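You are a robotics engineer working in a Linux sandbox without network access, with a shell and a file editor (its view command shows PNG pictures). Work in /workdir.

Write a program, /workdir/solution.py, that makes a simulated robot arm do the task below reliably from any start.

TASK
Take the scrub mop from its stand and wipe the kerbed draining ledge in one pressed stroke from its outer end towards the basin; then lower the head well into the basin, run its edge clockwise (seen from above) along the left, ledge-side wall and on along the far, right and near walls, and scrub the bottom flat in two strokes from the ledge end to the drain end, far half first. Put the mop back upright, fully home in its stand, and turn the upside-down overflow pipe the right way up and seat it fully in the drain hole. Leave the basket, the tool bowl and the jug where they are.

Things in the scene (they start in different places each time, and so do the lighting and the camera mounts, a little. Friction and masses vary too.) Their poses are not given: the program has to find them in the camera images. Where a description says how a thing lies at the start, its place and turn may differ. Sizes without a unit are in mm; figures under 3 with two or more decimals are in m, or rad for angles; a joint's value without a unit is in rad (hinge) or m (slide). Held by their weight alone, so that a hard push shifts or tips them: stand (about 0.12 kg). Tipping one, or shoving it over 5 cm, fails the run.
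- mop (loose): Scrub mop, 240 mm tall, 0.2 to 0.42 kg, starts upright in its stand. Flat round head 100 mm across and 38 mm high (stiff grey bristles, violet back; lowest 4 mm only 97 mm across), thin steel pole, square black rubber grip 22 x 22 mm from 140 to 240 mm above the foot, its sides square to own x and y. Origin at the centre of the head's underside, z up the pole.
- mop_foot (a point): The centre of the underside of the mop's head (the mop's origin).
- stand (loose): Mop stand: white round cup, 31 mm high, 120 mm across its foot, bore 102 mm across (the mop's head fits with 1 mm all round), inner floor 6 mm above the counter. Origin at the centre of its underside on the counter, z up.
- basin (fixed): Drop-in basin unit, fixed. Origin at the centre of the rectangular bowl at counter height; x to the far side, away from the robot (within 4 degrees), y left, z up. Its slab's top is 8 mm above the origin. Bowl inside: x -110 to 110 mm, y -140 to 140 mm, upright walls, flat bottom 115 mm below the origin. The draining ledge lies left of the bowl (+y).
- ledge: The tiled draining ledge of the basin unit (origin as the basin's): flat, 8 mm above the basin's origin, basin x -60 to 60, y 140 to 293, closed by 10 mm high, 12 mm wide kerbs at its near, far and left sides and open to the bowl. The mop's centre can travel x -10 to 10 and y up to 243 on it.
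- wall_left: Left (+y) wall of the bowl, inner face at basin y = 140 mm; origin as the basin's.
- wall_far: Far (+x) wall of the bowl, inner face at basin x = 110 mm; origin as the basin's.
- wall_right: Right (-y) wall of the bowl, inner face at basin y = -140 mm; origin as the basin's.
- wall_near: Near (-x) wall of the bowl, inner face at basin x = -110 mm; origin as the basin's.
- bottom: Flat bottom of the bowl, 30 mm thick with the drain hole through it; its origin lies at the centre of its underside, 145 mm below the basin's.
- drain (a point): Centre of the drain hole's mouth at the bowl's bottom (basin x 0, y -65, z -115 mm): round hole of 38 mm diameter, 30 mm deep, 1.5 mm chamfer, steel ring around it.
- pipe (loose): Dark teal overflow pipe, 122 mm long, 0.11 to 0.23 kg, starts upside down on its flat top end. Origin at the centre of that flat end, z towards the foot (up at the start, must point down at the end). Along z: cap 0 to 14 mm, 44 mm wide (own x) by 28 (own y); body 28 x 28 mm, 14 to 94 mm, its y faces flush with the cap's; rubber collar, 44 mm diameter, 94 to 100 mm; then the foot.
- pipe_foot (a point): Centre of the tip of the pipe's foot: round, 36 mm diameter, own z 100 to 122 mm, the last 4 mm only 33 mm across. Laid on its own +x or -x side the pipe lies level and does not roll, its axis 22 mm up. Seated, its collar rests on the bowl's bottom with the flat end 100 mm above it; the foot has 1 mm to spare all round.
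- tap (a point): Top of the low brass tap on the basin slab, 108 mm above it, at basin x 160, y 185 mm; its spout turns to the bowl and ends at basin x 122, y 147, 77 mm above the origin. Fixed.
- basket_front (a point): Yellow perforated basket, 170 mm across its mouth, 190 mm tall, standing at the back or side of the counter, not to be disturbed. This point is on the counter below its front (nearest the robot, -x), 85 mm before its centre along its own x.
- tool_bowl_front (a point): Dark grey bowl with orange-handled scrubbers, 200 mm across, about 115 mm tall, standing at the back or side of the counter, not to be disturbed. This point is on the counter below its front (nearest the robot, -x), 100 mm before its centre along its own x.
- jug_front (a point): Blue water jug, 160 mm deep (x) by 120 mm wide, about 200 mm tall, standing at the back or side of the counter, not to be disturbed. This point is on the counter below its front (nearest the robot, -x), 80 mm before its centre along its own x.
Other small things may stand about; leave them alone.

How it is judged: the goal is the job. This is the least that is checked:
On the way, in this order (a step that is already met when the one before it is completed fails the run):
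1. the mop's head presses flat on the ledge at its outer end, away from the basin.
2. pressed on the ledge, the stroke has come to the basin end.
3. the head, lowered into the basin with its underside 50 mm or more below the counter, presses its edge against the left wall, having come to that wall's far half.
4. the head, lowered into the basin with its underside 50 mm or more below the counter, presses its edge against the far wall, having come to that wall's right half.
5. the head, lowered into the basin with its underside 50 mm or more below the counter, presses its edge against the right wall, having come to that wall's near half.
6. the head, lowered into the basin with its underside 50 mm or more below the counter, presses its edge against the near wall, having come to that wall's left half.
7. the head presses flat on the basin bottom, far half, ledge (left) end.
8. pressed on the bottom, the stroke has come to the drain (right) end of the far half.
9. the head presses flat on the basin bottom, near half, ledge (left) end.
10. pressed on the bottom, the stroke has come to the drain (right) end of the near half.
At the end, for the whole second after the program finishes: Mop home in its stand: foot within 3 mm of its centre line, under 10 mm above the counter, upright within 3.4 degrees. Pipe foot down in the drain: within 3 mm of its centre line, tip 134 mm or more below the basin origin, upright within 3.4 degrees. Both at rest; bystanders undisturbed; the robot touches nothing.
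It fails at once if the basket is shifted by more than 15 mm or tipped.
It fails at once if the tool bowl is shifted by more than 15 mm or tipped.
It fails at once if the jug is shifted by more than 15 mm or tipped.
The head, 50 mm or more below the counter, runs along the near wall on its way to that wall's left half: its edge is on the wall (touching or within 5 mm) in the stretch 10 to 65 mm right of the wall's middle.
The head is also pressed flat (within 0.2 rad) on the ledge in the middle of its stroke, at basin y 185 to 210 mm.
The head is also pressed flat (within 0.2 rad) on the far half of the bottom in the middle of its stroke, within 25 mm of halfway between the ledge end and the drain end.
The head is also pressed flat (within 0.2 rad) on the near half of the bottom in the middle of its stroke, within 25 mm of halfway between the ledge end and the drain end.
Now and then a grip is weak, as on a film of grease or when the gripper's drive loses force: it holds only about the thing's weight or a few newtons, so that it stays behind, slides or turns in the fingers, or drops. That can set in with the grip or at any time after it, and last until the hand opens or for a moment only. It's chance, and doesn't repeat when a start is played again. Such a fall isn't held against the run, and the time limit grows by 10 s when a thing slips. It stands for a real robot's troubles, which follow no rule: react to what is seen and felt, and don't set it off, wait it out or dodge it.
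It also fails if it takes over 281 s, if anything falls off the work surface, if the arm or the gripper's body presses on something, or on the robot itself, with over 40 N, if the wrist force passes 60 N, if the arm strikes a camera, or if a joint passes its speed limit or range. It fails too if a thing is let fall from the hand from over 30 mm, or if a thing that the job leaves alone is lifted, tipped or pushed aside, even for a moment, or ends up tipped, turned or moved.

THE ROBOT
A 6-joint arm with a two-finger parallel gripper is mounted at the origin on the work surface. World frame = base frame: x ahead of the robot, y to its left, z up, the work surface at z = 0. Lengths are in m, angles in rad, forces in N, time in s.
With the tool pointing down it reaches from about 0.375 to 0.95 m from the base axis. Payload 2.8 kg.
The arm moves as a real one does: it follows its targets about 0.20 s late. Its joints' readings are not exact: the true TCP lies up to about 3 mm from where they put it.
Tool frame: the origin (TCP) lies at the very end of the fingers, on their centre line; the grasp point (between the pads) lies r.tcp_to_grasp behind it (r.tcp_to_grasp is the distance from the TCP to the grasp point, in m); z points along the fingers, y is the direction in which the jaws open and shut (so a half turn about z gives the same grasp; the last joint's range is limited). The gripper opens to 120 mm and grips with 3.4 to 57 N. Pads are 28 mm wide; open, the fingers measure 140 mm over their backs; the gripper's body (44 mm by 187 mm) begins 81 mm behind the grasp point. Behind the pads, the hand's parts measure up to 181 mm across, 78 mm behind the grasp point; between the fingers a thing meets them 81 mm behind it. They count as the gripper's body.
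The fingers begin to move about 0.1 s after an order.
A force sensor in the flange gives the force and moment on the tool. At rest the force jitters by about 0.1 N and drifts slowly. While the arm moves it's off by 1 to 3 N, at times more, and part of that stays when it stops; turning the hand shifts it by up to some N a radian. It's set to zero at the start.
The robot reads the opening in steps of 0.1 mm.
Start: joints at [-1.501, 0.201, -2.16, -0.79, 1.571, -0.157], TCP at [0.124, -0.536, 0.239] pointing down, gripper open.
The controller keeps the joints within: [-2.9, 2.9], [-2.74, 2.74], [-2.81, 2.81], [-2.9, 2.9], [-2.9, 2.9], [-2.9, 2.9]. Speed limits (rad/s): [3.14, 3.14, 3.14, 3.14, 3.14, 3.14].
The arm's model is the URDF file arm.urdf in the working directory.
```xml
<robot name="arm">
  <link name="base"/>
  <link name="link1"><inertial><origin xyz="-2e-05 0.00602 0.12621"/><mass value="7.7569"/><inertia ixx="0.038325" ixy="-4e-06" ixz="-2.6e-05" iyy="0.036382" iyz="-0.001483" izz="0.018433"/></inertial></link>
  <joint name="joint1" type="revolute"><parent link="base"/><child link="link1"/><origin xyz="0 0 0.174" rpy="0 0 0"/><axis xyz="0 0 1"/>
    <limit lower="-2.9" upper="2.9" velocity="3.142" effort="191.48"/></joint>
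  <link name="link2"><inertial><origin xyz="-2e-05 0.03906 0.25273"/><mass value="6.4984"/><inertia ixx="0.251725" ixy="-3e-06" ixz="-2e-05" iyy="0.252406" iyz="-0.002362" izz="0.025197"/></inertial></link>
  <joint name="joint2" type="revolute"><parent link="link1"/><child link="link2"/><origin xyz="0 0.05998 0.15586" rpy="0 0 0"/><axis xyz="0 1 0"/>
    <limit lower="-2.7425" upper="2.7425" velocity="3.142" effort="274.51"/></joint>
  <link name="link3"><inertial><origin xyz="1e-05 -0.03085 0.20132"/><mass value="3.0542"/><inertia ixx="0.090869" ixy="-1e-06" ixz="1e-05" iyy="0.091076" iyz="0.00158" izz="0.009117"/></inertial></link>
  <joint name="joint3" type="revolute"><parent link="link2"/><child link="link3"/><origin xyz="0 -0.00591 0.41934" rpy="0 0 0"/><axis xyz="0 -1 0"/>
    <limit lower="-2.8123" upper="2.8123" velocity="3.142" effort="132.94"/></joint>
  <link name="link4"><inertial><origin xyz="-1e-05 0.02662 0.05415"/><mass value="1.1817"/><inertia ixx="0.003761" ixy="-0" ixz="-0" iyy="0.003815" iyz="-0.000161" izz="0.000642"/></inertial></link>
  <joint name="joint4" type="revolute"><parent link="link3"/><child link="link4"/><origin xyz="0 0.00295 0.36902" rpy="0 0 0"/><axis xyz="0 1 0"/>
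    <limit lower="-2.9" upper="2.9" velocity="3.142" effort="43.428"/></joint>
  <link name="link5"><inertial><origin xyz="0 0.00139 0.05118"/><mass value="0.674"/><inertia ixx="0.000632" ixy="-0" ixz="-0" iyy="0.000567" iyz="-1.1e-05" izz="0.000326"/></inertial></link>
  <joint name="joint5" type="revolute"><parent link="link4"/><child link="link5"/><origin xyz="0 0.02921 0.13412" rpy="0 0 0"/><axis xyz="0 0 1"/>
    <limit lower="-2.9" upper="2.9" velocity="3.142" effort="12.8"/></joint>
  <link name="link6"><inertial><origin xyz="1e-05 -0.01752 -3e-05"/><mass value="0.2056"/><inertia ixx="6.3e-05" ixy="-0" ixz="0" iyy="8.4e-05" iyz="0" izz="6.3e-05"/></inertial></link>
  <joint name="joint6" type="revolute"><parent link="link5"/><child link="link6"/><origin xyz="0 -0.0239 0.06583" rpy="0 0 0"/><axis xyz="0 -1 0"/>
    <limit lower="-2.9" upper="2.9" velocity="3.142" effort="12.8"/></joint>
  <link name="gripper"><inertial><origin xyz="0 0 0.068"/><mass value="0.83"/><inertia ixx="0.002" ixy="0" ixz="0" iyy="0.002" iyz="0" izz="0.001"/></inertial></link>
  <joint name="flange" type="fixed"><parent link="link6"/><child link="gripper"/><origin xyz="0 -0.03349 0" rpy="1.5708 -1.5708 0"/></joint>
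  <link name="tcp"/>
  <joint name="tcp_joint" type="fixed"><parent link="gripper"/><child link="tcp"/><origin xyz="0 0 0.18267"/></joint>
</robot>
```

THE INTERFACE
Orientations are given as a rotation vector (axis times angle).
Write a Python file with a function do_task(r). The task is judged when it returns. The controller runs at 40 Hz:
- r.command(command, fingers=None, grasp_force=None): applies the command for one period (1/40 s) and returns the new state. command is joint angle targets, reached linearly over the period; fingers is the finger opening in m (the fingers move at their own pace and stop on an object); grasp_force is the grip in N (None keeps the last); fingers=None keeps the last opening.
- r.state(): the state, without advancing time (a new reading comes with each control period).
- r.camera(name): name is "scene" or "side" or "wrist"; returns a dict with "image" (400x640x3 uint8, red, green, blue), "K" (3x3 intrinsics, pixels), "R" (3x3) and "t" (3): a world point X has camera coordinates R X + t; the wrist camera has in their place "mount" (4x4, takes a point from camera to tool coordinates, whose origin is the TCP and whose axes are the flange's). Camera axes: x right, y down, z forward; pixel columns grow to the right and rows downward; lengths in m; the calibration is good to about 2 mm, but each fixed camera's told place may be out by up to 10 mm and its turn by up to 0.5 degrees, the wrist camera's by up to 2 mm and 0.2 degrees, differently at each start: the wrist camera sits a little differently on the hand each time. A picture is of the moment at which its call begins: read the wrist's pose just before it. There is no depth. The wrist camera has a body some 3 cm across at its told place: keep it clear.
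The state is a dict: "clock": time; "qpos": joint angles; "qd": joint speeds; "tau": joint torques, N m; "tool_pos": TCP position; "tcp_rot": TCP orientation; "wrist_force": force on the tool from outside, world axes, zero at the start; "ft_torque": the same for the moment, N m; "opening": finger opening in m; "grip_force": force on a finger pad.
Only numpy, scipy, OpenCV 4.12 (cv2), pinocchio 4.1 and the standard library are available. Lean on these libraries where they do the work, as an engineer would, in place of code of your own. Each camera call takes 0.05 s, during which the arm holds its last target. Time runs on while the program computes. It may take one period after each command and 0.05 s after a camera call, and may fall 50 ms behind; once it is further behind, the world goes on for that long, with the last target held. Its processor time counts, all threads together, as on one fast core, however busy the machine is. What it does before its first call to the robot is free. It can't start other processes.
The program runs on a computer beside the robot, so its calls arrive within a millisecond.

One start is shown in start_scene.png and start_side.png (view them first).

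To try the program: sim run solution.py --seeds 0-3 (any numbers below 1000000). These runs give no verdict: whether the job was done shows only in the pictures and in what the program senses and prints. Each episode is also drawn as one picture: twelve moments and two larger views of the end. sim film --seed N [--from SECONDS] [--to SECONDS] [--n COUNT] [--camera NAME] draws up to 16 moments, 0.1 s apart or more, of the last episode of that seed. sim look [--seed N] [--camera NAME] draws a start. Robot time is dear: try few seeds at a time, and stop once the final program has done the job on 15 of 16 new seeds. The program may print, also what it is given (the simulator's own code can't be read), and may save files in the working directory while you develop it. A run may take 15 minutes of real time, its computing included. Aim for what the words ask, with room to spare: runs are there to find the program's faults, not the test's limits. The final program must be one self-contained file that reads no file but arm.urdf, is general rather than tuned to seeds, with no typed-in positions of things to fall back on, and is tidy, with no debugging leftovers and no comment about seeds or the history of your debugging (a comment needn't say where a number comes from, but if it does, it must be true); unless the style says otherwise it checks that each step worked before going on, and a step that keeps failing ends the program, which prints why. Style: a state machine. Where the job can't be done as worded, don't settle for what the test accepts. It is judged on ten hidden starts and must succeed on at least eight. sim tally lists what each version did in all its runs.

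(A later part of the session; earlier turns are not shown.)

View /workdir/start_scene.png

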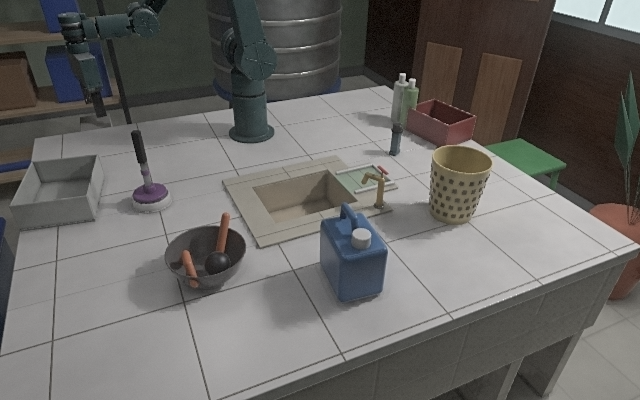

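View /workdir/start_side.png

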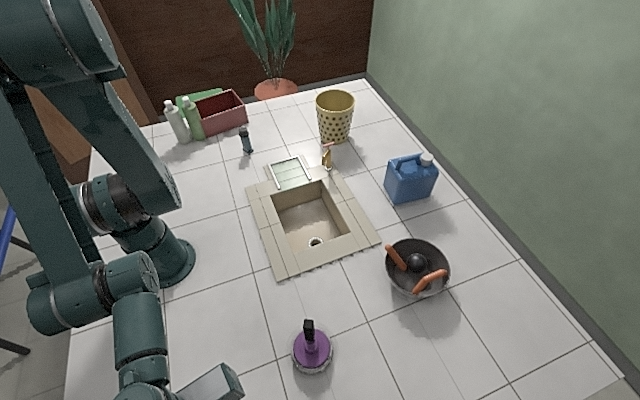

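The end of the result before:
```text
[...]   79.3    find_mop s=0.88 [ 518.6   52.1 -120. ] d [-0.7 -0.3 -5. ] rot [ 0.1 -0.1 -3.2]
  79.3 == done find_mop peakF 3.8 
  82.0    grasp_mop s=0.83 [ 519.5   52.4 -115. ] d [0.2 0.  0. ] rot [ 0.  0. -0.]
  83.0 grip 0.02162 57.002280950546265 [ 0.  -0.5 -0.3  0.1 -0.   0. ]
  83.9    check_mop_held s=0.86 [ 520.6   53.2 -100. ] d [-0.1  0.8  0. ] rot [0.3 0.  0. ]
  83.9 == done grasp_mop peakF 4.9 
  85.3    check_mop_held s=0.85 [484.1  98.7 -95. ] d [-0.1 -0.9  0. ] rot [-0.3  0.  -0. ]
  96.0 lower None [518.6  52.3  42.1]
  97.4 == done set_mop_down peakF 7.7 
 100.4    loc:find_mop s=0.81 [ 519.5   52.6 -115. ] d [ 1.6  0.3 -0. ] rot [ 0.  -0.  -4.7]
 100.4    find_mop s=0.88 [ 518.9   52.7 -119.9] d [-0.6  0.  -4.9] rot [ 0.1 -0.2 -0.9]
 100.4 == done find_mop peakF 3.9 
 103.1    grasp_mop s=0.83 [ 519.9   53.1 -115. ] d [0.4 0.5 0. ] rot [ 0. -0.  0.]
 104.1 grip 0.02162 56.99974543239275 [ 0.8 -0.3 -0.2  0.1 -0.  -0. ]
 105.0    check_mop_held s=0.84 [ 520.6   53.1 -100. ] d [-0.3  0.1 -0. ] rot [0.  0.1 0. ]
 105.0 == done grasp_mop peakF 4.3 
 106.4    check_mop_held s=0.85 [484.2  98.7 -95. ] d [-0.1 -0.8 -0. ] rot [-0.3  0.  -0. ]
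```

```bash
cd /workdir; cat > lg.py <<'E'
import pickle,sys,numpy as np
np.set_printoptions(precision=2,suppress=True,linewidth=200)
L=np.array(pickle.load(open(f'd/r_{sys.argv[1]}.pkl','rb'))['log']); L=L[(L[:,0]>float(sys.argv[2]))&(L[:,0]<float(sys.argv[3]))]
for l in L[::int(sys.argv[4])]: print('%.2f'%l[0],(l[1:4]-L[0,1:4])*1e3,(l[4:7]-L[0,1:4])*1e3,l[7:13],'%.1f %.0f'%(l[13]*1e3,l[14]))
E
python3 lg.py 55619 35.3 41.2 3
```

```text
35.32 [0. 0. 0.] [-0.05 -0.61 -1.14] [ 0.27  2.37 -2.19  0.   -0.02 -0.01] 21.6 57
35.39 [0. 0. 0.] [-0.04 -0.39 -0.72] [-0.44  2.46 -2.57  0.02  0.02 -0.  ] 21.6 57
35.47 [0. 0. 0.] [-0.03 -0.3  -0.44] [-0.4   2.13 -2.8   0.    0.   -0.  ] 21.6 57
35.54 [0.01 0.3  0.  ] [ 0.   -0.23 -0.26] [-0.34  2.29 -2.74  0.    0.01  0.01] 21.6 57
35.62 [0.03 0.6  0.  ] [ 0.01  0.05 -0.14] [ 0.1   2.22 -2.98  0.02  0.   -0.01] 21.6 57
35.69 [0.04 0.9  0.  ] [ 0.    0.22 -0.07] [ 0.15  2.11 -2.96  0.   -0.01 -0.01] 21.6 57
35.77 [0.05 1.2  0.  ] [-0.06  0.51 -0.04] [ 0.13  2.42 -2.89 -0.01 -0.01  0.  ] 21.6 57
35.84 [0.06 1.5  0.  ] [-0.12  0.79 -0.03] [ 0.02  2.34 -2.61 -0.01 -0.01 -0.  ] 21.6 57
35.92 [0.08 1.8  0.  ] [-0.2   1.09 -0.03] [ 0.03  2.4  -2.73 -0.   -0.01 -0.  ] 21.6 57
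35.99 [0.09 2.1  0.  ] [-0.28  1.38 -0.02] [ 0.36  2.35 -2.52 -0.01  0.01 -0.  ] 21.6 57
36.07 [0.1 2.4 0. ] [-0.35  1.68 -0.03] [-0.82  2.25 -2.25 -0.02 -0.02  0.  ] 21.6 57
36.14 [0.12 2.7  0.  ] [-0.43  1.97 -0.02] [-0.41  2.5  -2.47 -0.02 -0.01 -0.  ] 21.6 57
36.22 [0.13 3.   0.  ] [-0.51  2.26 -0.03] [-0.14  2.33 -2.75 -0.01  0.   -0.01] 21.6 57
36.29 [0.14 3.3  0.  ] [-0.58  2.55 -0.02] [-0.48  2.28 -2.45 -0.01  0.   -0.  ] 21.6 57
36.37 [0.15 3.6  0.  ] [-0.66  2.84 -0.02] [-0.37  2.74 -2.57 -0.   -0.   -0.02] 21.6 57
36.44 [0.17 3.9  0.  ] [-0.74  3.14 -0.02] [-0.99  2.05 -2.45  0.01 -0.03 -0.03] 21.6 57
36.52 [0.18 4.2  0.  ] [-0.82  3.43 -0.02] [-0.79  2.16 -2.59 -0.03 -0.01 -0.02] 21.6 57
36.59 [0.19 4.5  0.  ] [-0.89  3.72 -0.02] [-0.2   2.18 -2.28 -0.    0.01 -0.03] 21.6 57
36.67 [0.21 4.8  0.  ] [-0.94  3.92 -0.02] [-0.57  1.5  -2.2  -0.08  0.04 -0.04] 21.6 57
36.74 [0.22 5.1  0.  ] [-0.19  4.06  0.26] [-0.86  1.58 -1.96 -0.22  0.03 -0.03] 21.6 57
36.82 [0.23 5.32 0.  ] [0.3  4.24 0.41] [-0.17  1.47 -2.35 -0.3  -0.01 -0.  ] 21.6 57
36.89 [0.24 5.5  0.  ] [0.26 4.43 0.26] [-0.53  0.85 -2.37 -0.37  0.   -0.01] 21.6 57
36.97 [0.24 5.66 0.  ] [0.31 4.62 0.25] [-0.54  1.31 -1.98 -0.46  0.01  0.01] 21.6 57
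37.04 [0.25 5.82 0.  ] [0.34 4.76 0.23] [-0.44  0.9  -1.95 -0.49  0.03 -0.01] 21.6 57
37.12 [0.26 5.96 0.  ] [0.36 4.89 0.21] [-0.21  1.1  -2.08 -0.56  0.02 -0.02] 21.6 57
37.19 [0.26 6.09 0.  ] [0.39 5.1  0.21] [-0.34  0.08 -1.76 -0.67  0.04 -0.02] 21.6 57
37.27 [0.27 6.2  0.  ] [0.4  5.19 0.2 ] [-0.12 -0.06 -2.1  -0.79  0.03 -0.02] 21.6 57
37.34 [0.27 6.29 0.  ] [0.41 5.27 0.19] [-0.27  0.01 -1.8  -0.89  0.07 -0.01] 21.6 57
37.42 [0.27 6.35 0.  ] [0.42 5.35 0.2 ] [-0.6  -0.38 -2.04 -0.99  0.05  0.  ] 21.6 57
37.49 [0.46 6.39 0.  ] [0.44 5.42 0.2 ] [-0.54 -1.07 -1.63 -1.12  0.06 -0.01] 21.6 57
37.57 [1.23 6.38 0.  ] [0.46 5.48 0.19] [-0.59 -1.48 -1.56 -1.22  0.11 -0.01] 21.6 57
37.64 [2.56 6.32 0.  ] [0.59 5.53 0.15] [-0.8  -1.44 -1.37 -1.35  0.15 -0.01] 21.6 57
37.72 [4.47 6.22 0.  ] [1.01 5.59 0.08] [-1.26 -1.84 -1.65 -1.42  0.27  0.01] 21.6 57
37.79 [6.95 6.08 0.  ] [2.04 5.66 0.12] [-0.91 -1.94 -2.04 -1.56  0.28  0.01] 21.6 57
37.87 [9.93 5.89 0.  ] [3.67 5.71 0.25] [-1.22 -2.69 -2.78 -1.71  0.32  0.04] 21.6 57
37.94 [12.98  5.67  0.  ] [6.06 5.74 0.63] [-2.18 -3.18 -2.54 -1.87  0.3   0.05] 21.6 57
38.02 [16.03  5.41  0.  ] [8.85 5.77 1.06] [-1.4  -3.59 -2.77 -2.02  0.33  0.05] 21.6 57
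38.09 [19.07  5.13  0.  ] [11.75  5.81  1.49] [-2.06 -3.87 -3.46 -2.19  0.33  0.07] 21.6 57
38.17 [22.12  4.82  0.  ] [14.8   5.85  1.98] [-2.19 -3.88 -4.06 -2.33  0.35  0.09] 21.6 57
38.24 [25.16  4.48  0.  ] [17.88  5.9   2.31] [-2.5  -4.86 -2.5  -2.5   0.36  0.13] 21.6 57
38.32 [28.2   4.11  0.  ] [20.72  5.94  2.27] [-2.9  -4.98 -2.49 -2.63  0.36  0.14] 21.6 57
38.39 [31.24  3.72  0.  ] [23.52  5.87  2.17] [-2.11 -4.89 -3.25 -2.63  0.39  0.18] 21.6 57
38.47 [34.28  3.34  0.  ] [26.39  5.67  2.06] [-1.93 -5.   -4.02 -2.55  0.39  0.17] 21.6 57
38.54 [37.33  2.97  0.  ] [29.38  5.45  2.04] [-2.19 -3.77 -3.7  -2.48  0.4   0.21] 21.6 57
38.62 [40.37  2.62  0.  ] [32.43  5.23  2.07] [-1.69 -4.34 -3.25 -2.4   0.39  0.22] 21.6 57
38.69 [43.41  2.28  0.  ] [35.46  5.01  2.09] [-2.39 -4.1  -3.26 -2.31  0.4   0.23] 21.6 57
38.77 [46.45  1.96  0.  ] [38.5   4.79  2.11] [-2.13 -3.09 -3.21 -2.23  0.38  0.25] 21.6 57
38.84 [49.5   1.65  0.  ] [41.55  4.58  2.14] [-2.58 -3.56 -3.33 -2.17  0.4   0.24] 21.6 57
38.92 [52.54  1.35  0.  ] [44.6   4.37  2.17] [-2.21 -3.56 -2.53 -2.1   0.38  0.26] 21.6 57
38.99 [55.59  1.07  0.  ] [47.66  4.17  2.2 ] [-2.28 -3.36 -2.97 -2.03  0.39  0.26] 21.6 57
39.07 [58.63  0.8   0.  ] [50.71  3.97  2.23] [-2.27 -3.29 -2.63 -1.99  0.37  0.26] 21.6 57
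39.14 [61.68  0.53  0.  ] [53.77  3.77  2.26] [-2.14 -2.86 -2.65 -1.93  0.39  0.25] 21.6 57
39.22 [64.73  0.28  0.  ] [56.83  3.57  2.28] [-2.38 -3.   -2.41 -1.88  0.35  0.25] 21.6 57
39.29 [67.77  0.03  0.  ] [59.87  3.39  2.29] [-2.19 -3.41 -2.85 -1.85  0.34  0.24] 21.6 57
39.37 [70.82 -0.2   0.  ] [62.9   3.21  2.29] [-1.61 -3.34 -1.95 -1.79  0.34  0.25] 21.6 57
39.44 [73.87 -0.43  0.  ] [65.93  3.03  2.28] [-1.18 -2.57 -2.64 -1.79  0.34  0.24] 21.6 57
39.52 [76.92 -0.65  0.  ] [68.96  2.86  2.28] [-2.02 -2.51 -2.65 -1.73  0.31  0.23] 21.6 57
39.59 [79.96 -0.87  0.  ] [71.99  2.68  2.27] [-2.36 -2.92 -2.7  -1.7   0.31  0.22] 21.6 57
39.67 [83.01 -1.08  0.  ] [75.02  2.52  2.27] [-1.93 -3.23 -2.82 -1.67  0.3   0.21] 21.6 57
39.74 [86.06 -1.29  0.  ] [78.04  2.35  2.26] [-2.19 -2.34 -2.35 -1.65  0.31  0.22] 21.6 57
39.82 [89.11 -1.49  0.  ] [81.11  2.17  2.2 ] [-1.8  -1.44 -1.85 -1.7   0.32  0.23] 21.6 57
39.89 [92.16 -1.69  0.  ] [84.35  1.66  1.77] [-1.67 -1.86 -2.55 -1.5   0.26  0.2 ] 21.6 57
39.97 [95.21 -1.85  0.  ] [87.54  1.14  1.28] [-2.23 -1.12 -2.2  -1.26  0.2   0.15] 21.6 57
40.04 [98.26 -1.96  0.  ] [90.68  0.65  0.87] [-2.64 -0.87 -2.26 -1.    0.13  0.12] 21.6 57
40.12 [101.32  -2.03   0.  ] [93.79  0.25  0.6 ] [-1.61  0.12 -2.04 -0.8   0.1   0.1 ] 21.6 57
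40.19 [104.37  -2.06   0.  ] [96.86 -0.07  0.4 ] [-0.99  0.11 -2.22 -0.7   0.05  0.08] 21.5 57
40.27 [107.05  -2.06   0.  ] [99.89 -0.31  0.24] [-1.09  0.51 -2.29 -0.62  0.04  0.06] 21.5 57
40.34 [109.15  -2.02   0.  ] [102.86  -0.5    0.14] [-1.1   0.94 -2.78 -0.56  0.02  0.05] 21.5 57
40.42 [110.68  -1.95   0.  ] [105.57  -0.64   0.09] [-0.83  1.3  -2.15 -0.56 -0.    0.05] 21.5 57
40.49 [111.64  -1.85   0.  ] [107.86  -0.79   0.08] [-1.49  1.26 -2.55 -0.4  -0.04  0.02] 21.5 57
40.57 [112.03  -1.69   0.  ] [109.63  -0.89   0.09] [-1.29  1.71 -2.34 -0.3  -0.05  0.04] 21.5 57
40.64 [112.04  -1.5    0.  ] [110.81  -0.96   0.06] [-1.12  2.33 -2.28 -0.26 -0.06  0.03] 21.5 57
40.72 [112.05  -1.31   0.  ] [111.46  -1.06   0.04] [-1.02  2.01 -2.09 -0.23 -0.07  0.01] 21.5 57
40.79 [112.06  -1.1    0.  ] [111.76  -1.15   0.01] [-0.89  2.6  -2.22 -0.17 -0.06  0.  ] 21.5 57
40.87 [112.06  -0.89   0.  ] [111.93  -1.22   0.  ] [-0.86  2.51 -2.48 -0.14 -0.08 -0.  ] 21.5 57
40.94 [112.07  -0.68   0.  ] [112.04  -1.28   0.01] [-0.98  2.19 -2.75 -0.1  -0.08 -0.01] 21.5 57
41.02 [112.06  -0.99   0.  ] [112.14  -1.33   0.01] [-0.74  2.65 -2.17 -0.1  -0.07 -0.01] 21.5 57
41.09 [111.97  -3.16   0.  ] [112.2   -1.37   0.02] [-0.91  2.84 -2.64 -0.09 -0.08 -0.02] 21.5 57
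41.17 [111.9   -4.75   0.  ] [112.19  -1.41   0.02] [-1.03  2.23 -2.33 -0.07 -0.08 -0.03] 21.5 57
```

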